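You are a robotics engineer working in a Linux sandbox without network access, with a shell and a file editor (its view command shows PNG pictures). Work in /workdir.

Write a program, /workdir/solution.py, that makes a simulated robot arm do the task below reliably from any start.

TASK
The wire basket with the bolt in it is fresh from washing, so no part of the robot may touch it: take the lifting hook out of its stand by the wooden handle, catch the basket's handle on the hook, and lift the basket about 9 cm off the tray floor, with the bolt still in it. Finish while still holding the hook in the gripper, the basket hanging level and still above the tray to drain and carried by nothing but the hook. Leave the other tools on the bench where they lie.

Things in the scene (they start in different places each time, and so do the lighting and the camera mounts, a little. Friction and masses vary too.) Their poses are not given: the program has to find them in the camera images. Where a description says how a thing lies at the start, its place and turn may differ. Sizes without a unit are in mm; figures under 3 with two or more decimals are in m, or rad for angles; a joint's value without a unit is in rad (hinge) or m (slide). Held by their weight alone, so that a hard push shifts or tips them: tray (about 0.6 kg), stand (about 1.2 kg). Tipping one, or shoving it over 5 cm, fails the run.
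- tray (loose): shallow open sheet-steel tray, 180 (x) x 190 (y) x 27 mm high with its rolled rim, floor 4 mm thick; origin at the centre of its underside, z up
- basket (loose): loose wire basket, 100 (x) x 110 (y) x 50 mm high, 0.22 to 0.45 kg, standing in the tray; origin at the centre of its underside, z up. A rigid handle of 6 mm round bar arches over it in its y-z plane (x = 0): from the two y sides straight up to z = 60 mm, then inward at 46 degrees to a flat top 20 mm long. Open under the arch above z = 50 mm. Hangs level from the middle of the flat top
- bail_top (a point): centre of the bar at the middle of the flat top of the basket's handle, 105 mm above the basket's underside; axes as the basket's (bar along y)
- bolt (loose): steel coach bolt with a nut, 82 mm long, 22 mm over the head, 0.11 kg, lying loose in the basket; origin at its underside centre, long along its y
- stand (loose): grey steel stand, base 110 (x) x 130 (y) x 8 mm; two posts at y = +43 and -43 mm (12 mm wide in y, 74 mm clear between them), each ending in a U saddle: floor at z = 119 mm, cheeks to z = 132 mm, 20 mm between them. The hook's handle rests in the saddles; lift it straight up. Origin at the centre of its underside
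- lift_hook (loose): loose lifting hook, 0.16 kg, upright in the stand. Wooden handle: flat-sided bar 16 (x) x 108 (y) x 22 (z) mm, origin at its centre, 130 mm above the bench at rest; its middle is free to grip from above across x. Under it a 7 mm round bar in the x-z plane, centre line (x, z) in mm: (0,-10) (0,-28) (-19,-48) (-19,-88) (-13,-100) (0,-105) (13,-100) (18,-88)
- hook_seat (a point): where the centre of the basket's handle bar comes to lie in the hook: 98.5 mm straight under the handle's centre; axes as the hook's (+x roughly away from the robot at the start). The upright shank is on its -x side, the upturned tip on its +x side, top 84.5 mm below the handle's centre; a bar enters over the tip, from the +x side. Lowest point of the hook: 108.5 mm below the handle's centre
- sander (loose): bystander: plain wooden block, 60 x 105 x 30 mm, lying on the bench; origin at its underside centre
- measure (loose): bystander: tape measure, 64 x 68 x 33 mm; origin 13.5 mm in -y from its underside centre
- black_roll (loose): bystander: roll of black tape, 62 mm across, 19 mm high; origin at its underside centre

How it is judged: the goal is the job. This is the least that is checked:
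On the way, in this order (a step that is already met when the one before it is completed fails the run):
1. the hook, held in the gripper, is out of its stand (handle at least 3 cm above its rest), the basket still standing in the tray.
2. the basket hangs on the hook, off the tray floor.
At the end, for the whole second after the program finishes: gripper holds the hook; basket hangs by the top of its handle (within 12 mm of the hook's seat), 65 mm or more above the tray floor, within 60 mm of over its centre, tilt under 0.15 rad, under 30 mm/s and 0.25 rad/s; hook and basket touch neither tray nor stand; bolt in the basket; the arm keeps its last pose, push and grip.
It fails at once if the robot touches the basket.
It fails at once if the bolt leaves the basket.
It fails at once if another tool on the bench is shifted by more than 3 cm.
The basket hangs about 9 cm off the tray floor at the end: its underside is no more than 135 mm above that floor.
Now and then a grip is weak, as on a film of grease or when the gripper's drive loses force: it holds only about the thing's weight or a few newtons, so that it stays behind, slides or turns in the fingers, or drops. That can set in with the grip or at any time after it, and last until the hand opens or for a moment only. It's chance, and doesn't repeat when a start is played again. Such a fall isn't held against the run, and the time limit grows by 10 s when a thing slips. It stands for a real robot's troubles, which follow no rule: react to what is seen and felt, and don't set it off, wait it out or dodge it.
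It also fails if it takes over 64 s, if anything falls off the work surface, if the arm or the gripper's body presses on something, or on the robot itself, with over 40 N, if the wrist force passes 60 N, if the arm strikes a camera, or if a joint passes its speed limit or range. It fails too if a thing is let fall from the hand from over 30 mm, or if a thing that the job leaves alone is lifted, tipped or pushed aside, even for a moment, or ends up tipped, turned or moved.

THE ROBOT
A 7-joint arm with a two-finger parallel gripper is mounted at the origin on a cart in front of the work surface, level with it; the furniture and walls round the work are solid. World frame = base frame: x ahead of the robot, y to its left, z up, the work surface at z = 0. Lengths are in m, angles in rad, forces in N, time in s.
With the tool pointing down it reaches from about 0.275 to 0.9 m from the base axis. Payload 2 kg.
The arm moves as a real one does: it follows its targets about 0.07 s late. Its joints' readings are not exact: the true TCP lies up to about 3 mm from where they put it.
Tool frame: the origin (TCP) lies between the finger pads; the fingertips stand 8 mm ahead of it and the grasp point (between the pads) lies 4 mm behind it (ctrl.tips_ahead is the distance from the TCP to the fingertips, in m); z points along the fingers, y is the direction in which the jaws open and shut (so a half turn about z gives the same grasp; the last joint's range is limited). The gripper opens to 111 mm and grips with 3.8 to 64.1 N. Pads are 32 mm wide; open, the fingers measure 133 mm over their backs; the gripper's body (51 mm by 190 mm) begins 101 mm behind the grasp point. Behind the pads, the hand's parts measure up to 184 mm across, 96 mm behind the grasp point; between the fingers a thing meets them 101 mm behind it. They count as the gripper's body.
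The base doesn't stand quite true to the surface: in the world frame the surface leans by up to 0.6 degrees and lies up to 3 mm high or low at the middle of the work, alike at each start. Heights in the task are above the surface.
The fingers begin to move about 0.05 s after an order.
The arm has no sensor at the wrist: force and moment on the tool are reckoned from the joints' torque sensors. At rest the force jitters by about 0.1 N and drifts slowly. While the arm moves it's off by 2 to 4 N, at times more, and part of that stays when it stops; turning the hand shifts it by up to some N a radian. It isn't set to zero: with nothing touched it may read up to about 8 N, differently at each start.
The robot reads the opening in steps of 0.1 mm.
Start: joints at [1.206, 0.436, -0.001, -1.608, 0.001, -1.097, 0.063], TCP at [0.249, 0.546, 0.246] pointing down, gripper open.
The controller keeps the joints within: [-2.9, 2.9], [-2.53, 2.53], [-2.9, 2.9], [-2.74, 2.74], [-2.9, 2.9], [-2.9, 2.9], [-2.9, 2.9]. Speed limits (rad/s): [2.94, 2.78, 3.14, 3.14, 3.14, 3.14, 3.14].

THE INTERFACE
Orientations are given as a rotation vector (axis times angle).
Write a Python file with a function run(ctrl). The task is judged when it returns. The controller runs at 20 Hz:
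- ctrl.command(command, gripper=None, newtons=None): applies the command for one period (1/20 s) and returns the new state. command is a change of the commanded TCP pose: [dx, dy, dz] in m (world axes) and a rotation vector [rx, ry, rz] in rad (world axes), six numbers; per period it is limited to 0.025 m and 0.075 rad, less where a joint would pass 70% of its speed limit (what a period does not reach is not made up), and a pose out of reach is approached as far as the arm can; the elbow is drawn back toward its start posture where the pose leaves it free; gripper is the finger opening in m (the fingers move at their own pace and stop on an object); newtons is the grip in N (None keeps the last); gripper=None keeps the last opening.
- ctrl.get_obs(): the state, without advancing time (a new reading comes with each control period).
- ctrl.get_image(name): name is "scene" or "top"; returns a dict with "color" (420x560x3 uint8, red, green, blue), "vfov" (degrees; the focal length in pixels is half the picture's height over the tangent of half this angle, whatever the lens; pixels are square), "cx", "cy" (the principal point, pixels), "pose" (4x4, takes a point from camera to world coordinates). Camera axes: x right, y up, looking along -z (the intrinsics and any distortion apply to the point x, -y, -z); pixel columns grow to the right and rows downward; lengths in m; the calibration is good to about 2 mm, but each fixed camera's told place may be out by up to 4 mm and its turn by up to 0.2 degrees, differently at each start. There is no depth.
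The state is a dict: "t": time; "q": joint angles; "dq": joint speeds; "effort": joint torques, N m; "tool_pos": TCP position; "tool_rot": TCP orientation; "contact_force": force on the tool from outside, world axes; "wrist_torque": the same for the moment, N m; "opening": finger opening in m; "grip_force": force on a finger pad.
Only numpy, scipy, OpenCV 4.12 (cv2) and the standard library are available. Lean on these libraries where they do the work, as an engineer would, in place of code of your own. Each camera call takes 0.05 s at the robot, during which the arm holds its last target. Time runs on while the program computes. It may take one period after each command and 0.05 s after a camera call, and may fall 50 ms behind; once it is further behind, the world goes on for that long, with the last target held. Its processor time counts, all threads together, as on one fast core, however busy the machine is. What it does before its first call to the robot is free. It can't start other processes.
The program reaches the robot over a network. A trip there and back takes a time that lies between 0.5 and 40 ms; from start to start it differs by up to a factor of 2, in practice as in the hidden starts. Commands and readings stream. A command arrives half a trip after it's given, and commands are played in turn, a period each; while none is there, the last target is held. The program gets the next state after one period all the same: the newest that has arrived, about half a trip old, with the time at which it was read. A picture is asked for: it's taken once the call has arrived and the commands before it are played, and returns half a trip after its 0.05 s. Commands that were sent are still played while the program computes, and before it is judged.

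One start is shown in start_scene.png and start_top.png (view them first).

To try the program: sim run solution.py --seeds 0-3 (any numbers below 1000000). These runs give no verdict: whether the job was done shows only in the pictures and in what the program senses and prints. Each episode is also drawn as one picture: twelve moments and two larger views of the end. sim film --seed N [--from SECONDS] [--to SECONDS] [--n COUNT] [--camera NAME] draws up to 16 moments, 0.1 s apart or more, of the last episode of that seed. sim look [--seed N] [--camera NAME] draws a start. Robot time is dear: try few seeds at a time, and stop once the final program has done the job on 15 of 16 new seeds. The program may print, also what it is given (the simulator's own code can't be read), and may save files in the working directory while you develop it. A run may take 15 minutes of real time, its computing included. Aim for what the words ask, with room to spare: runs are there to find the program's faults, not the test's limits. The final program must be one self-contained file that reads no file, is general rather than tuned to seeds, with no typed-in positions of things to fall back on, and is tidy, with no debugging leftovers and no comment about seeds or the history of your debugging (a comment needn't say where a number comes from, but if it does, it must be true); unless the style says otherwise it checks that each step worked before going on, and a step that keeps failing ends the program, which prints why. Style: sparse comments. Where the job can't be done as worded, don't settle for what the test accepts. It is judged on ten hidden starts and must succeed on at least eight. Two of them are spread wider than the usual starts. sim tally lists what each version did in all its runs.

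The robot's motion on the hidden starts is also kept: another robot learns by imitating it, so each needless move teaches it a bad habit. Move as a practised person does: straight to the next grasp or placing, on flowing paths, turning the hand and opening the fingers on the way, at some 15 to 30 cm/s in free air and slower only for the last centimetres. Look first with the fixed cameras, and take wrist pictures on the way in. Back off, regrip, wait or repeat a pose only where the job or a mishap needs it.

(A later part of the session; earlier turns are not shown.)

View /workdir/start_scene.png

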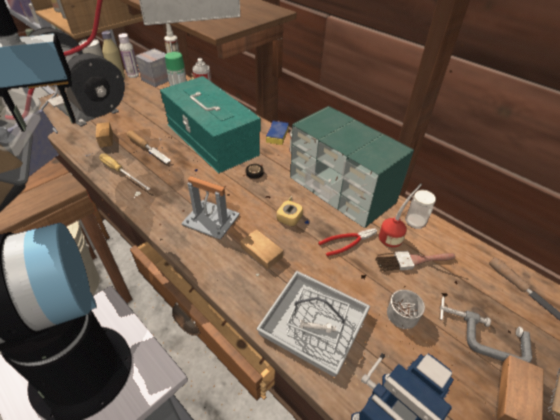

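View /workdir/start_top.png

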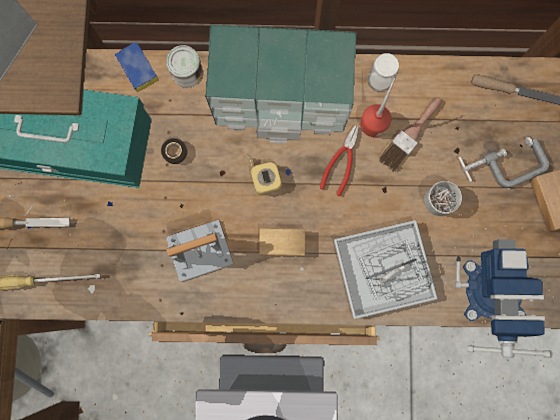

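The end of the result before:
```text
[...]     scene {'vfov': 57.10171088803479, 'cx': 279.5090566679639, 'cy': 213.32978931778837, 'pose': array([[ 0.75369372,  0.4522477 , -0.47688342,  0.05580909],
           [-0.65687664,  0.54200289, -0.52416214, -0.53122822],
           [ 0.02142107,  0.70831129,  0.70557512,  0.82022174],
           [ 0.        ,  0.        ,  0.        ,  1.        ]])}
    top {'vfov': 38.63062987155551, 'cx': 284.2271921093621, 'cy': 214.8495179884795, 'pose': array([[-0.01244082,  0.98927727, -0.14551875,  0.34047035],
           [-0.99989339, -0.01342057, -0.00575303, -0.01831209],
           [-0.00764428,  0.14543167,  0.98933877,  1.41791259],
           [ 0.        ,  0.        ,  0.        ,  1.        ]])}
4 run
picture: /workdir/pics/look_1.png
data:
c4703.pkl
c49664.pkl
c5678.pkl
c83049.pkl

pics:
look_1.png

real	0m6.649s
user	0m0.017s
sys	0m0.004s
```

```bash
cd /workdir; cat > v.py <<'E'
import pickle,cv2,numpy as np
ks=[83049,5678,49664,4703]
D=[pickle.load(open(f'data/c{k}.pkl','rb')) for k in ks]
im=np.vstack([np.hstack([d['scene']['color'],d['top']['color']]) for d in D])
cv2.imwrite('a.png',im[...,::-1])
d=D[0];print(np.std(d['top']['color'].astype(float)-d['top2']['color']), d['top'].keys())
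E
python3 v.py
```

View /workdir/a.png

View /workdir/pics/look_1.png

```text
1.0451849640590745 dict_keys(['color', 'vfov', 'cx', 'cy', 'pose'])
```

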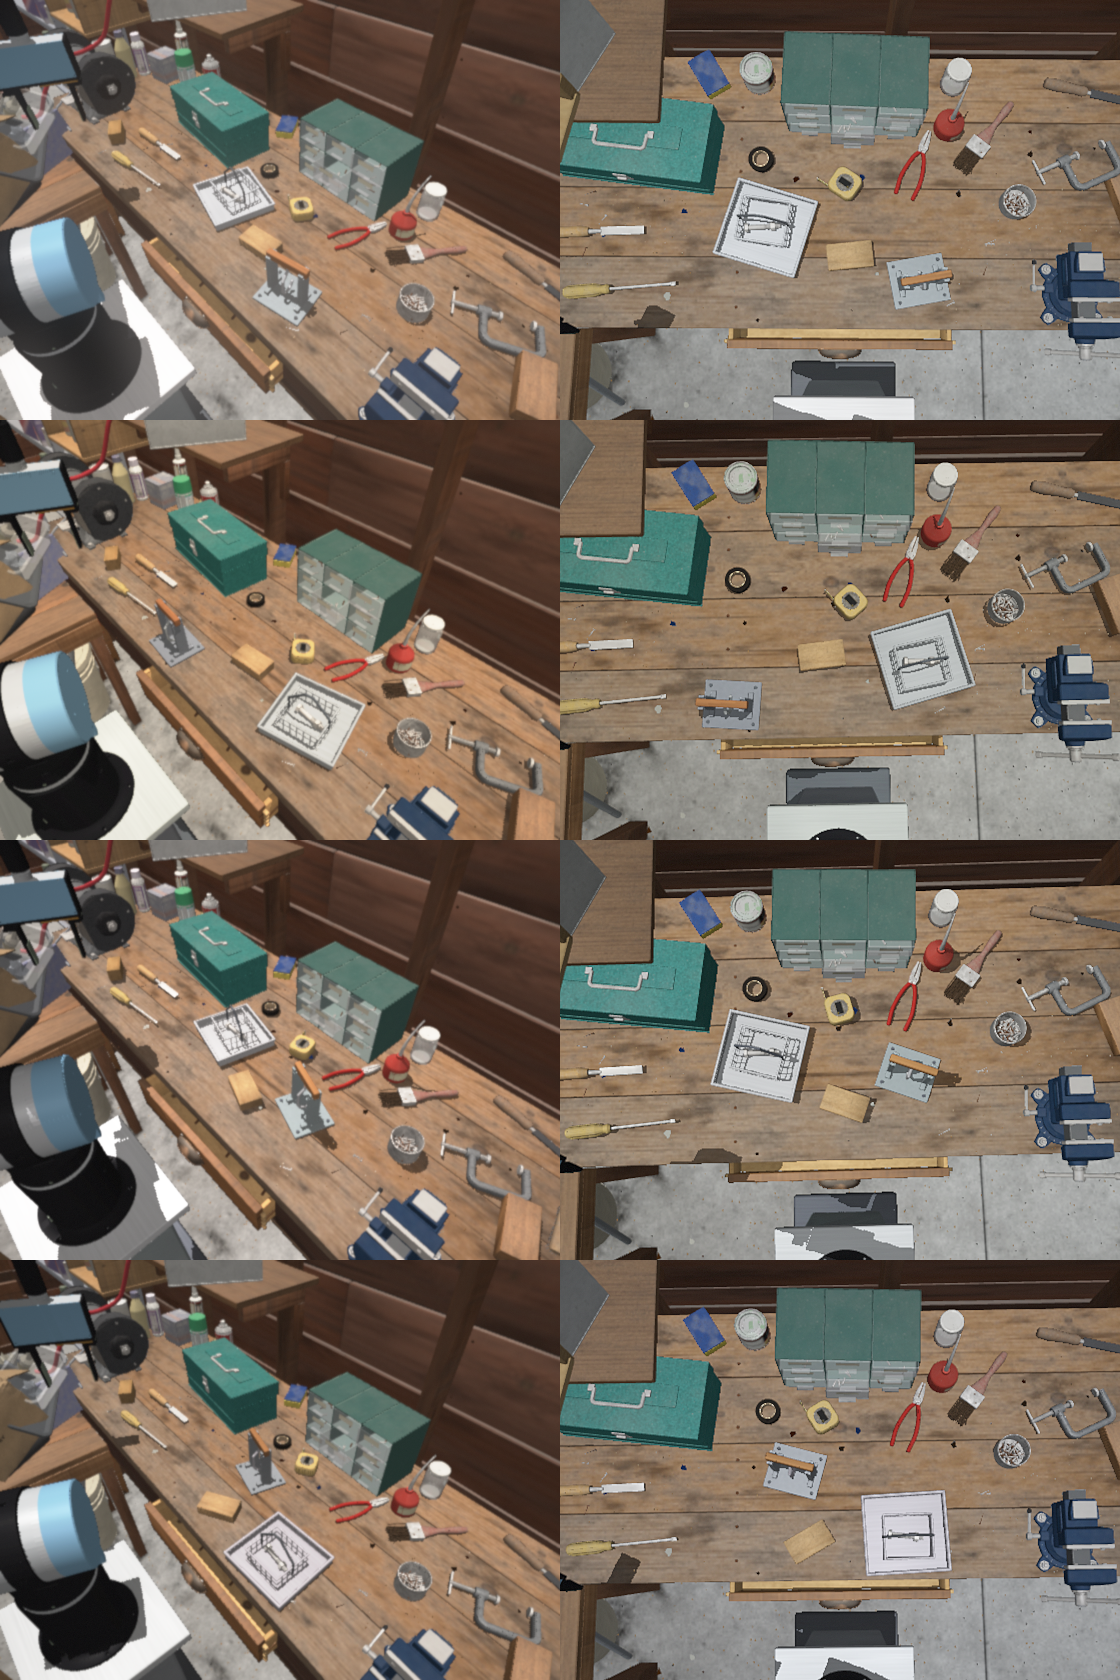

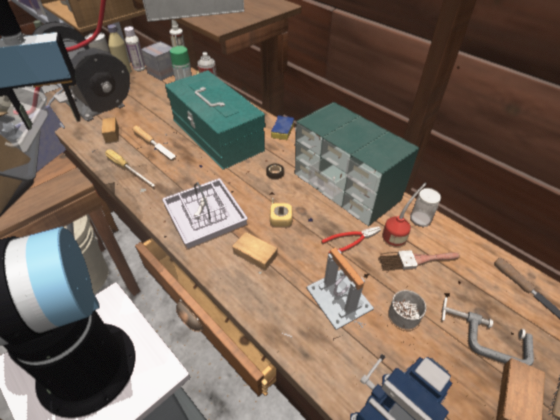

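```bash
cd /workdir; cat > v.py <<'E'
import pickle,cv2,numpy as np
ks=[83049,5678,49664,4703]
D=[pickle.load(open(f'data/c{k}.pkl','rb')) for k in ks]
C=[[(233,195),(205,228),(287,285),(360,280)],[(310,300),(362,240),(175,215),(168,285)],[(235,190),(200,215),(305,260),(348,232)],[(278,290),(346,272),(262,200),(235,210)]]
rows=[]
for d,c in zip(D,C):
    rows.append(np.hstack([cv2.resize(d[n]['color'][y-58:y+58,x-58:x+58],None,fx=4,fy=4,interpolation=cv2.INTER_CUBIC) for n,(x,y) in zip(['scene','top']*2,c)]))
cv2.imwrite('a.png',np.vstack(rows)[...,::-1])
E
python3 v.py
```

View /workdir/a.png

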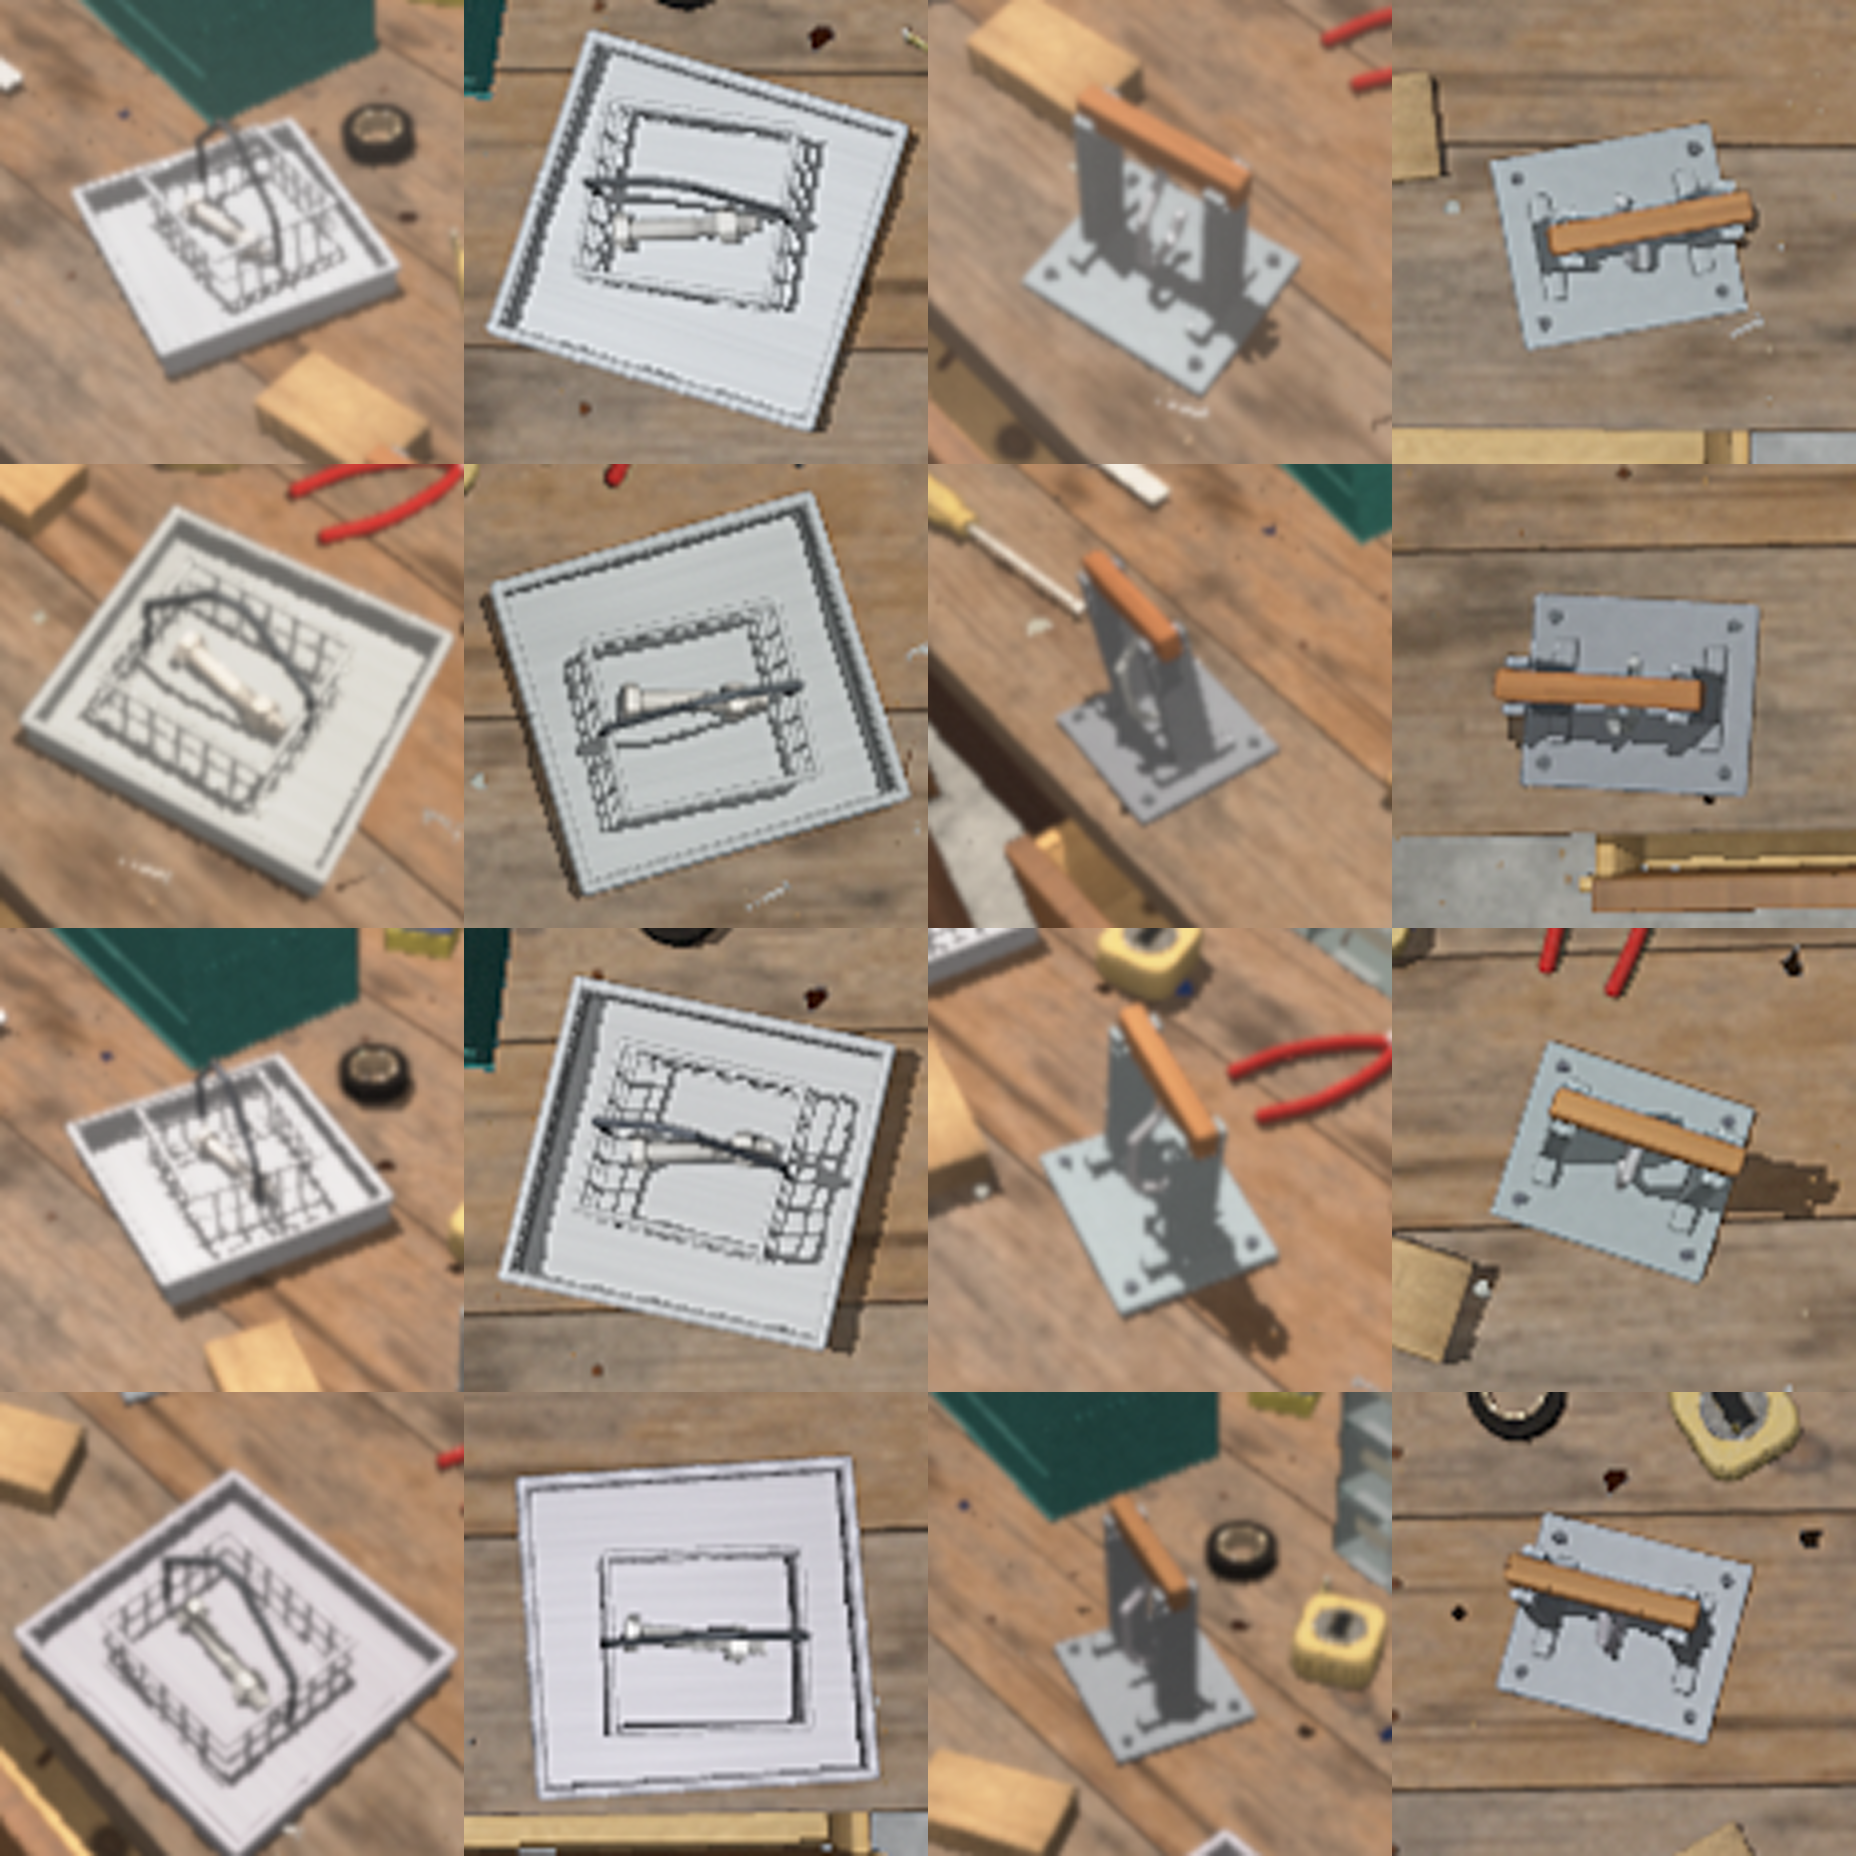

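```bash
cd /workdir; cat > v.py <<'E'
import pickle,cv2,numpy as np
ks=[83049,5678,49664]
D=[pickle.load(open(f'data/c{k}.pkl','rb')) for k in ks]
def w(c):
    c=c.astype(np.float32); return np.clip((c[...,0]-c[...,2])/(c[...,0]+c[...,2]+10)*400+30,0,255).astype(np.uint8)
im=np.vstack([np.hstack([w(d['scene']['color']),w(d['top']['color'])]) for d in D])
cv2.imwrite('a.png',cv2.resize(cv2.applyColorMap(im,cv2.COLORMAP_TURBO),None,fx=1.5,fy=1.5))
np.set_printoptions(linewidth=200)
print(D[1]['top']['color'][236:256,362].T); print(D[1]['scene']['color'][270:300,302].T)
E
python3 v.py
```

View /workdir/a.png

```text
[[191 190 184 196 147  89  89  89 184 201 199 145  91 126 186 197 191 190 191 192]
 [194 194 185 193 148  97  93  90 189 204 203 150  93 129 190 200 195 194 195 196]
 [194 194 182 185 143 103  95  89 187 205 202 148  94 128 189 200 195 193 194 195]]
[[218 212 187 146 100 103 156 195 182 150 158 203 221 222 216 199 188 201 230 241 240 230 205 165 132 124 156 204 221 223]
 [216 209 185 144 100 103 154 192 179 148 156 199 219 220 211 192 179 191 222 233 233 222 193 156 127 122 153 201 219 221]
 [207 201 178 139  98  99 148 184 172 142 149 192 211 211 201 181 168 177 207 222 221 207 178 145 119 116 147 192 210 213]]
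```

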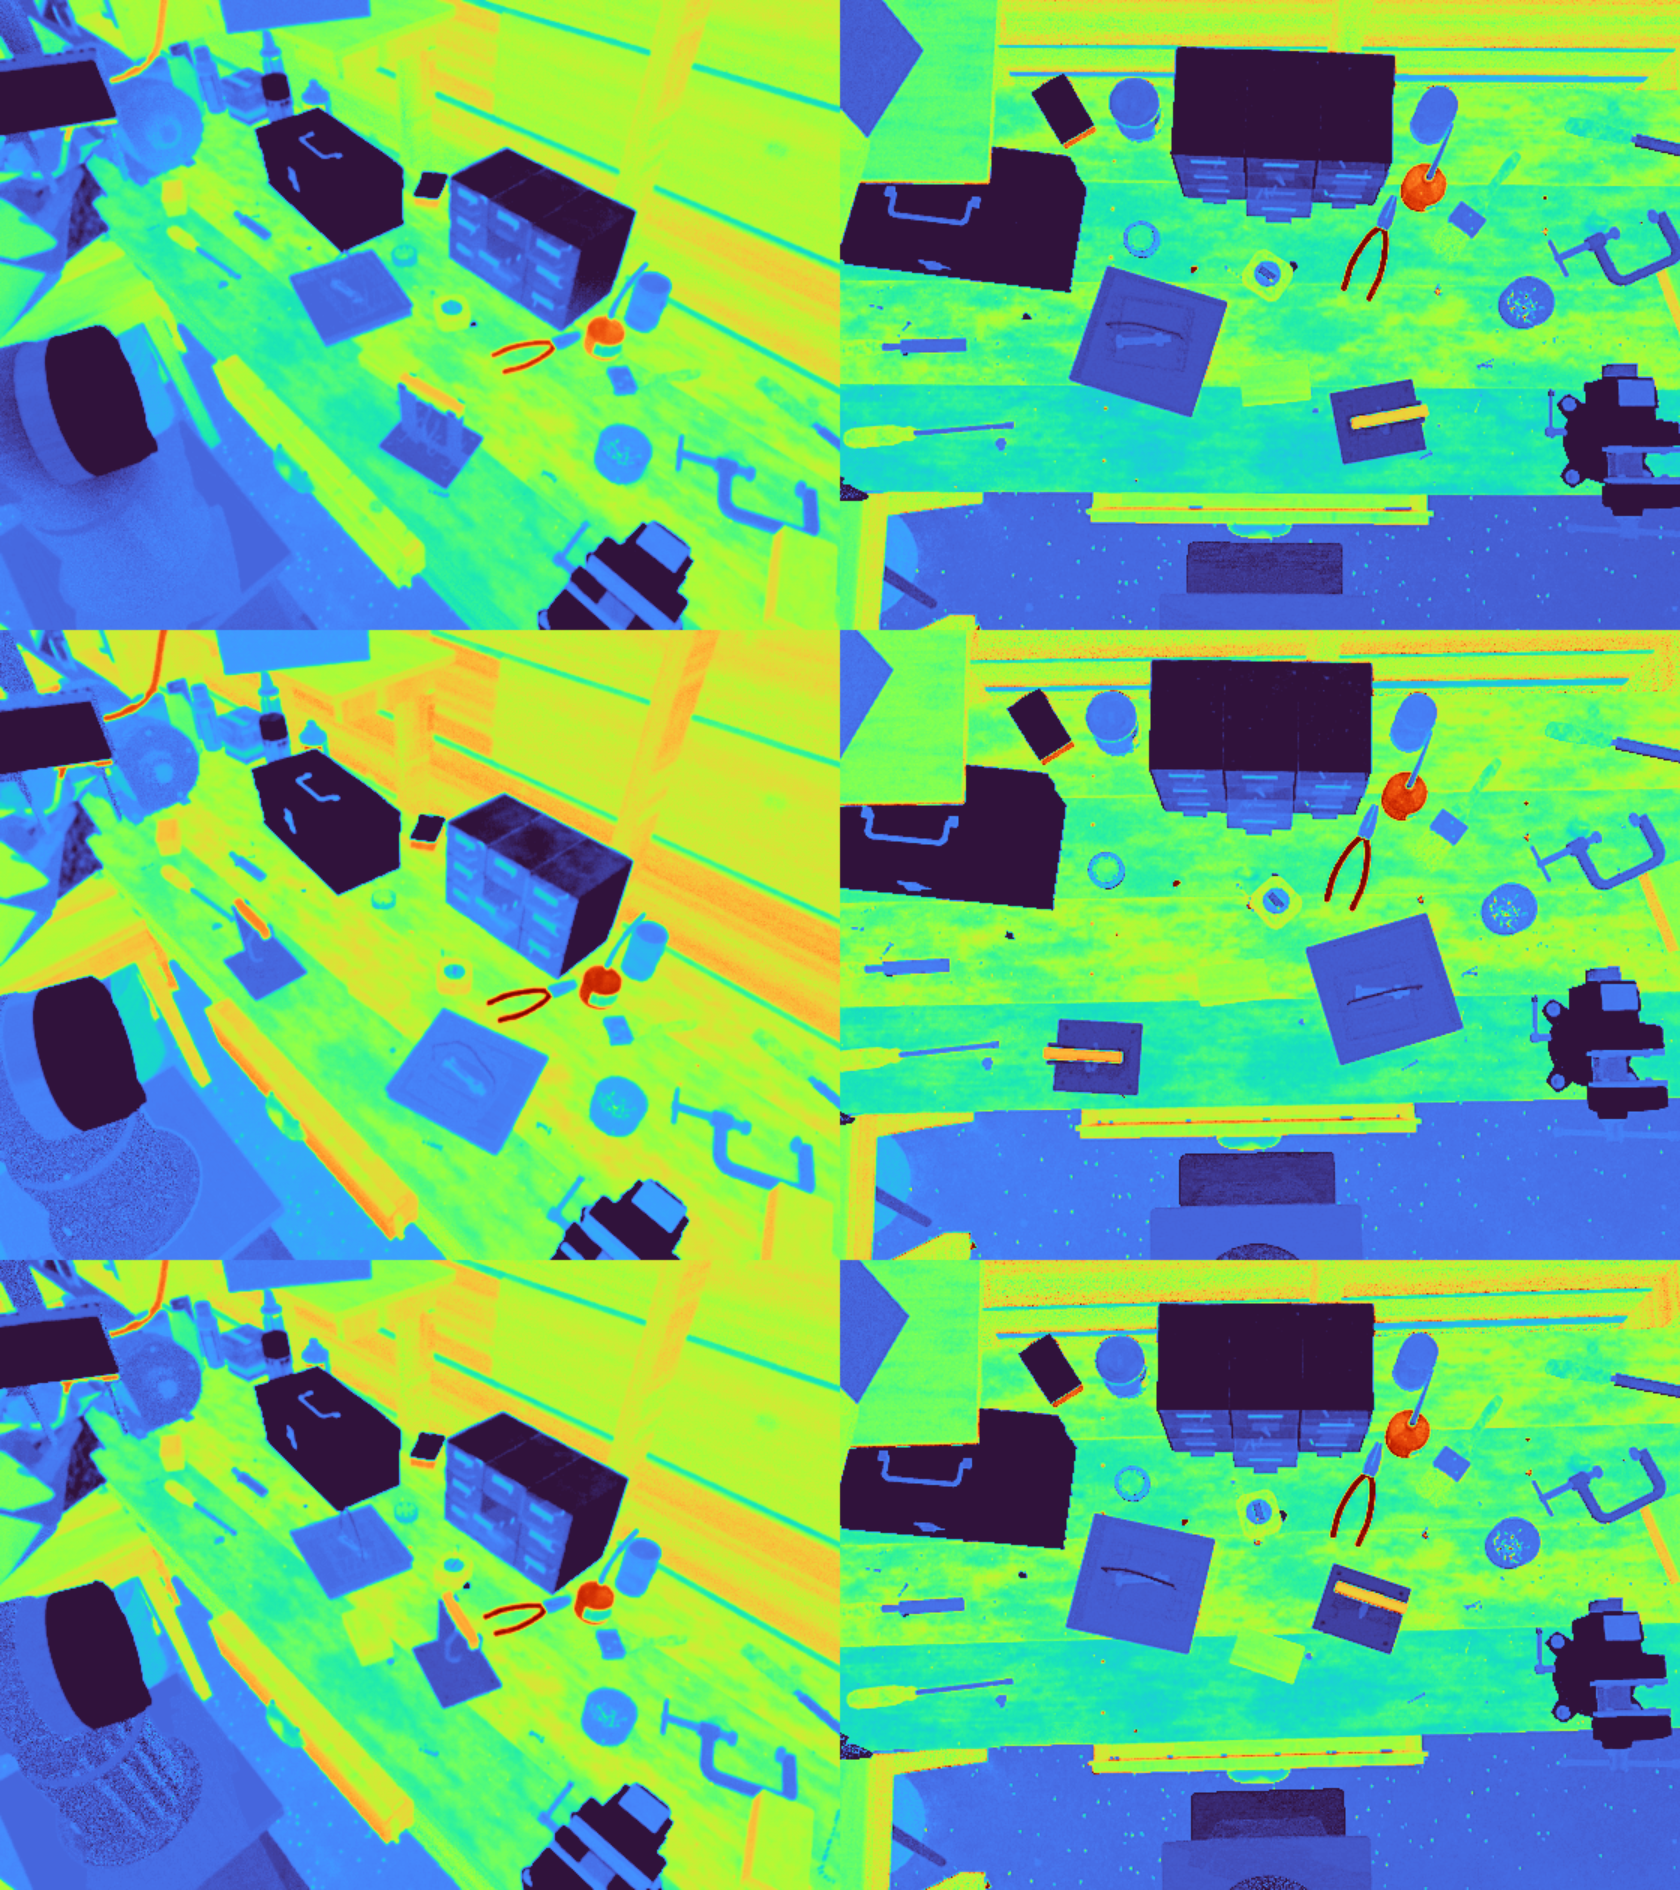

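```bash
cd /workdir; cat > per.py <<'E'
"""Lift a wire basket out of its tray with a lifting hook taken from a stand."""
import itertools

import cv2
import numpy as np
from scipy.ndimage import gaussian_filter1d, map_coordinates
from scipy.optimize import least_squares, minimize
from scipy.spatial.transform import Rotation

cv2.setNumThreads(1)

UP = np.array([0.0, 0.0, 1.0])
HANDLE_REST = 0.130
TRAY_FLOOR = 0.004
BAIL_HEIGHT = 0.105
SEAT_DEPTH = 0.0985


class Failure(Exception):
    """The job cannot go on."""


# ---------------------------------------------------------------- geometry

def box(size_x, size_y, z_low, z_high):
    return np.array(list(itertools.product(
        (-size_x / 2, size_x / 2), (-size_y / 2, size_y / 2), (z_low, z_high))))


def polyline(corners, step):
    corners = np.array(corners, float)
    run = np.r_[0, np.cumsum(np.linalg.norm(np.diff(corners, axis=0), axis=1))]
    at = np.linspace(0, run[-1], int(run[-1] / step) + 2)
    return np.column_stack([np.interp(at, run, c) for c in corners.T])


TRAY = np.vstack([box(0.180, 0.190, 0.023, 0.026), box(0.176, 0.186, 0, 0.001)])
STAND_BASE = box(0.110, 0.130, 0, 0.008)
HANDLE = box(0.016, 0.108, -0.011, 0.011)
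BAIL = polyline([(0, -0.054, 0.045), (0, -0.054, 0.060), (0, -0.010, 0.105),
                 (0, 0.010, 0.105), (0, 0.054, 0.060), (0, 0.054, 0.045)], 0.004)


def frame(pos=(0, 0, 0), rotvec=(0, 0, 0)):
    pose = np.eye(4)
    pose[:3, :3] = cv2.Rodrigues(np.array(rotvec, float))[0]
    pose[:3, 3] = pos
    return pose


def upright(x, y, z, yaw):
    return frame((x, y, z), (0, 0, yaw))


def place(pose, points):
    return np.asarray(points) @ pose[:3, :3].T + pose[:3, 3]


def yaw_of(pose):
    return np.arctan2(-pose[0, 1], pose[1, 1])


# ------------------------------------------------------------------ vision

class View:
    """One picture, with the feature maps that the models are matched to."""

    def __init__(self, shot):
        rgb = shot["color"].astype(np.float32)
        self.rgb = rgb
        self.pose = np.array(shot["pose"])
        self.focal = rgb.shape[0] / 2 / np.tan(np.radians(shot["vfov"]) / 2)
        self.centre = np.array([shot["cx"], shot["cy"]])
        self.tint = rgb[..., 0] - rgb[..., 2]
        self.warmth = self.tint / (rgb[..., 0] + rgb[..., 2] + 10)
        grey = np.log(rgb[..., 0] + 10)
        disc = cv2.getStructuringElement(cv2.MORPH_ELLIPSE, (7, 7))
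        self.dark_line = cv2.morphologyEx(grey, cv2.MORPH_BLACKHAT, disc)

    def project(self, points, pose=None):
        pose = self.pose if pose is None else pose
        p = (points - pose[:3, 3]) @ pose[:3, :3]
        return self.centre + self.focal * p[..., :2] * (-1, 1) / p[..., 2:]


def sample(image, pixels):
    return map_coordinates(image, [pixels[..., 1], pixels[..., 0]], order=1, mode="nearest")


def find_rectangle(view, image, size, height, cell, ring):
    """Best (x, y, yaw) and contrast of a bright level rectangle at a known height."""
    xs, ys = np.arange(0.22, 0.86, cell), np.arange(-0.52, 0.52, cell)
    grid = np.stack(np.meshgrid(xs, ys, [height], indexing="ij"), -1)[:, :, 0]
    plan = sample(image, view.project(grid))
    reach = int((np.hypot(*size) / 2 + 2 * ring) / cell)
    u, v = np.mgrid[-reach:reach + 1, -reach:reach + 1] * cell
    found = []
    for yaw in np.radians(np.arange(-87, 90, 6)):
        c, s = np.cos(yaw), np.sin(yaw)
        gap = np.maximum(abs(c * u + s * v) - size[0] / 2, abs(c * v - s * u) - size[1] / 2)
        inside, around = gap < 0, (gap >= 0) & (gap < ring)
        score = cv2.filter2D(plan, -1, inside / inside.sum() - around / around.sum())
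        i, j = np.unravel_index(score.argmax(), score.shape)
        found.append((score[i, j], xs[i], ys[j], yaw))
    best = max(found)
    return np.array(best[1:]), best[0]


def trace_outline(view, corners, sign, reach):
    """Edge pixels near a convex body's outline, each with the two corners of its side."""
    pixels = view.project(corners)
    hull = cv2.convexHull(pixels.astype(np.float32), returnPoints=False).ravel()
    offsets = np.arange(-reach, reach + 0.1, 0.25)
    edges = [np.zeros((0, 4))]
    for a, b in zip(hull, np.roll(hull, -1)):
        side = pixels[b] - pixels[a]
        length = np.hypot(*side)
        if length < 5:
            continue
        normal = np.array([side[1], -side[0]]) / length
        base = pixels[a] + np.linspace(1.5, length - 1.5, int(np.clip(length / 2, 4, 16)))[:, None] * side / length
        profile = sample(view.tint, base[:, None] + offsets[:, None] * normal)
        slope = -sign * gaussian_filter1d(profile, 3, axis=1, order=1, mode="nearest")
        hits = (base + offsets[slope.argmax(1), None] * normal)[slope.max(1) > 1.5]
        edges.append(np.column_stack([hits, np.tile((a, b), (len(hits), 1))]))
    edges = np.vstack(edges)
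    return edges[:, :2], edges[:, 2].astype(int), edges[:, 3].astype(int)


def outline_error(pixels, edges):
    hits, a, b = edges
    side, arm = pixels[b] - pixels[a], hits - pixels[a]
    return (side[:, 1] * arm[:, 0] - side[:, 0] * arm[:, 1]) / np.hypot(*side.T)


def survey(views):
    """Poses of tray, stand and hook; corrects both cameras so that they agree on them."""
    top = views[0]
    bench = np.median(top.warmth[100:320])
    steel = np.clip((bench - 0.07 - top.warmth) / 0.06, 0, 1) * (top.warmth > bench - 0.38)
    wood = np.clip(top.warmth - bench, -0.2, 0.2)
    tray, tray_score = find_rectangle(top, steel, (0.180, 0.190), 0.025, 0.005, 0.015)
    hook, hook_score = find_rectangle(top, wood, (0.018, 0.108), HANDLE_REST + 0.005, 0.004, 0.012)
    print('scores', tray_score, hook_score)
    if tray_score < 0.5 or hook_score < 0.15:
        raise Failure("the tray or the hook is not in sight")

    shapes = (TRAY, STAND_BASE, HANDLE)
    signs = (-1, -1, 1)
    spread = np.r_[[0.1, 0.1, 1] * 2, 0.0015, 0.004, 0.03,  # tray, stand, hook in the stand
                   0.002, 0.006, 0.006,  # height and lean of the bench
                   ([0.002] * 3 + [0.0017] * 3) * 2]  # cameras

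    def unpack(scaled):
        p = scaled * spread
        surface = frame((0.5, 0, p[9]), (p[10], p[11], 0)) @ frame((-0.5, 0, 0))
        on_bench = [surface @ upright(x, y, 0, yaw) for x, y, yaw in (tray + p[:3], hook + p[3:6])]
        things = on_bench + [on_bench[1] @ upright(p[6], p[7], HANDLE_REST, p[8])]
        return things, [v.pose @ frame(e[:3], e[3:]) for v, e in zip(views, p[12:].reshape(2, 6))]

    def misfit(scaled, edges):
        things, cameras = unpack(scaled)
        bodies = [place(t, s) for t, s in zip(things, shapes)]
        error = np.concatenate([outline_error(v.project(b, c), e)
                                for v, c, seen in zip(views, cameras, edges) for b, e in zip(bodies, seen)])
        return np.r_[0.7 * error / np.sqrt(np.hypot(1, (error / 0.7) ** 2)), scaled]

    scaled = np.zeros(len(spread))
    for reach in (6, 3, 2):
        things, cameras = unpack(scaled)
        edges = []
        for v, c in zip(views, cameras):
            told, v.pose = v.pose, c
            edges.append([trace_outline(v, place(t, s), k, reach) for t, s, k in zip(things, shapes, signs)])
            v.pose = told
        scaled = least_squares(misfit, scaled, args=(edges,), x_scale="jac", max_nfev=6).x
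    things, cameras = unpack(scaled)
    for v, c in zip(views, cameras):
        v.pose = c
    print(np.round(scaled*spread*1000,1)[6:])
    print([[ (round(np.median(e),2), round(np.median(abs(e)),2)) for e in [outline_error(v.project(place(t,s)),e) for t,s,e in zip(things,shapes,E)]] for v,E in zip(views,edges)])
    return things


def find_basket(views, tray):
    """Pose of the basket standing in the tray, from its dark handle."""
    def darkness(trials, maps):
        x, y, yaw = np.atleast_2d(trials).T[..., None]
        points = np.stack([x - np.sin(yaw) * BAIL[:, 1], y + np.cos(yaw) * BAIL[:, 1],
                           0 * x + BAIL[:, 2] + TRAY_FLOOR], -1)
        points = place(tray, points.reshape(-1, 3))
        seen = [sample(m, v.project(points)).reshape(-1, len(BAIL)).mean(1) for v, m in zip(views, maps)]
        return np.sqrt(np.prod(seen, axis=0))

    coarse = [cv2.GaussianBlur(v.dark_line, (0, 0), 1.2) for v in views]
    fine = [cv2.GaussianBlur(v.dark_line, (0, 0), 0.7) for v in views]
    shifts = np.arange(-0.036, 0.037, 0.006)
    trials = np.array(list(itertools.product(shifts, shifts, np.radians(np.arange(-90, 90, 7.5)))))
    starts = trials[np.argsort(-darkness(trials, coarse))[:5]]
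    fits = [minimize(lambda p: -darkness(p, fine)[0], s, method="Nelder-Mead",
                     options=dict(initial_simplex=s + np.vstack([[0, 0, 0], np.diag([0.003, 0.003, 0.05])]),
                                  xatol=5e-4, fatol=1e-3)) for s in starts]
    best = min(fits, key=lambda f: f.fun)
    print([(np.round(f.x,4).tolist(), round(f.fun,2)) for f in fits])
    x, y, yaw = best.x
    return tray @ upright(x, y, TRAY_FLOOR, yaw), -best.fun
E
cat > t.py <<'E'
import pickle,glob,time,sys
from per import *
np.set_printoptions(linewidth=200,suppress=True,legacy='1.25')
rows=[]
for f in sorted(glob.glob('data/c*.pkl')):
    d=pickle.load(open(f,'rb')); t=time.process_time()
    V=[View(d['top']),View(d['scene'])]
    T=survey(V); t1=time.process_time(); B,s=find_basket(V,T[0]); print(f,t1-t,time.process_time()-t1)
    row=[]
    for c in (B,T[1]):
      for v in V:
        o=v.project(place(c,[0,0,.05])).astype(int)-55
        im=cv2.resize(v.rgb[o[1]:o[1]+110,o[0]:o[0]+110],None,fx=4,fy=4,interpolation=cv2.INTER_CUBIC).clip(0,255).astype(np.uint8)
        px=lambda P:np.round((v.project(P)-o+.5)*4-.5).astype(np.int32)
        for t_,s in zip(T,(TRAY,STAND_BASE,HANDLE)): cv2.polylines(im,[cv2.convexHull(px(place(t_,s)))],True,(0,255,0))
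        cv2.polylines(im,[px(place(B,BAIL))],False,(255,0,0)); row.append(im)
    rows.append(np.hstack(row))
cv2.imwrite('a.png',np.vstack(rows)[...,::-1])
E
python3 t.py
```

View /workdir/a.png

```text
scores 0.763527 0.2781605
[-0.9  1.4 -6.7 -0.  -1.8 -2.  -0.8 -0.1  0.1 -0.1  0.8  0.1  0.6 -0.4  0.3 -0.4 -0.4 -0.2]
[[(0.03, 0.08), (0.02, 0.04), (-0.36, 0.36)], [(0.03, 0.28), (-0.2, 0.21), (-0.57, 0.57)]]
[([-0.0131, 0.0002, -0.0259], -0.72), ([-0.0131, 0.0002, -0.0265], -0.72), ([-0.0131, 0.0002, -0.0261], -0.72), ([-0.0131, 0.0002, -0.0263], -0.72), ([-0.0131, 0.0002, -0.0261], -0.72)]
data/c4703.pkl 0.24508037299999996 0.24964760000000008
scores 0.7439455 0.2963738
[-0.9 -0.1 -6.9 -0.2  2.4 -2.7 -0.7 -1.2 -0.  -1.2  0.7 -0.3  1.4  0.5  0.1  0.  -0.8  0.2]
[[(0.04, 0.04), (0.03, 0.03), (-0.25, 0.3)], [(0.59, 0.97), (-0.05, 0.22), (-0.64, 0.64)]]
[([-0.0013, 0.002, -0.0138], -0.54), ([-0.0012, 0.002, -0.014], -0.54), ([-0.0022, -0.0194, -0.1283], -0.51), ([-0.0021, -0.0193, -0.1278], -0.51), ([-0.0022, -0.0193, -0.1282], -0.51)]
data/c49664.pkl 0.40957910900000005 0.19498600499999985
scores 0.7619776 0.2871483
[-0.4 -1.4 -3.  -0.6 -0.3 -2.   0.9  1.   0.5  1.  -0.9  0.1 -1.3 -0.1 -0.1 -0.1  1.  -0.2]
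[[(0.08, 0.15), (-0.04, 0.07), (-0.24, 0.25)], [(-0.06, 0.25), (-0.14, 0.16), (-0.41, 0.41)]]
[([-0.0155, 0.0006, -0.073], -0.61), ([-0.0155, 0.0006, -0.0733], -0.61), ([-0.0155, 0.0006, -0.0732], -0.61), ([-0.0155, 0.0006, -0.0731], -0.61), ([-0.0155, 0.0006, -0.0729], -0.61)]
data/c5678.pkl 0.4231776300000001 0.1949940520000002
scores 0.7408845 0.25665668
[-0.4 -2.  -1.6 -0.5  1.5 -1.4 -0.3 -0.7 -0.4 -0.6  0.3 -0.2  0.7  0.9  0.5  0.4 -0.3  0.1]
[[(0.82, 0.82), (-0.0, 0.02), (-0.25, 0.25)], [(0.88, 0.88), (-0.07, 0.08), (-0.3, 0.73)]]
[([0.011, -0.0089, -0.0081], -0.44), ([0.011, -0.0089, -0.0086], -0.44), ([0.0051, -0.0107, 0.1267], -0.38), ([0.0102, 0.0097, 0.0967], -0.51), ([0.0102, 0.0097, 0.097], -0.51)]
data/c83049.pkl 0.4089406379999998 0.1962772479999999
```

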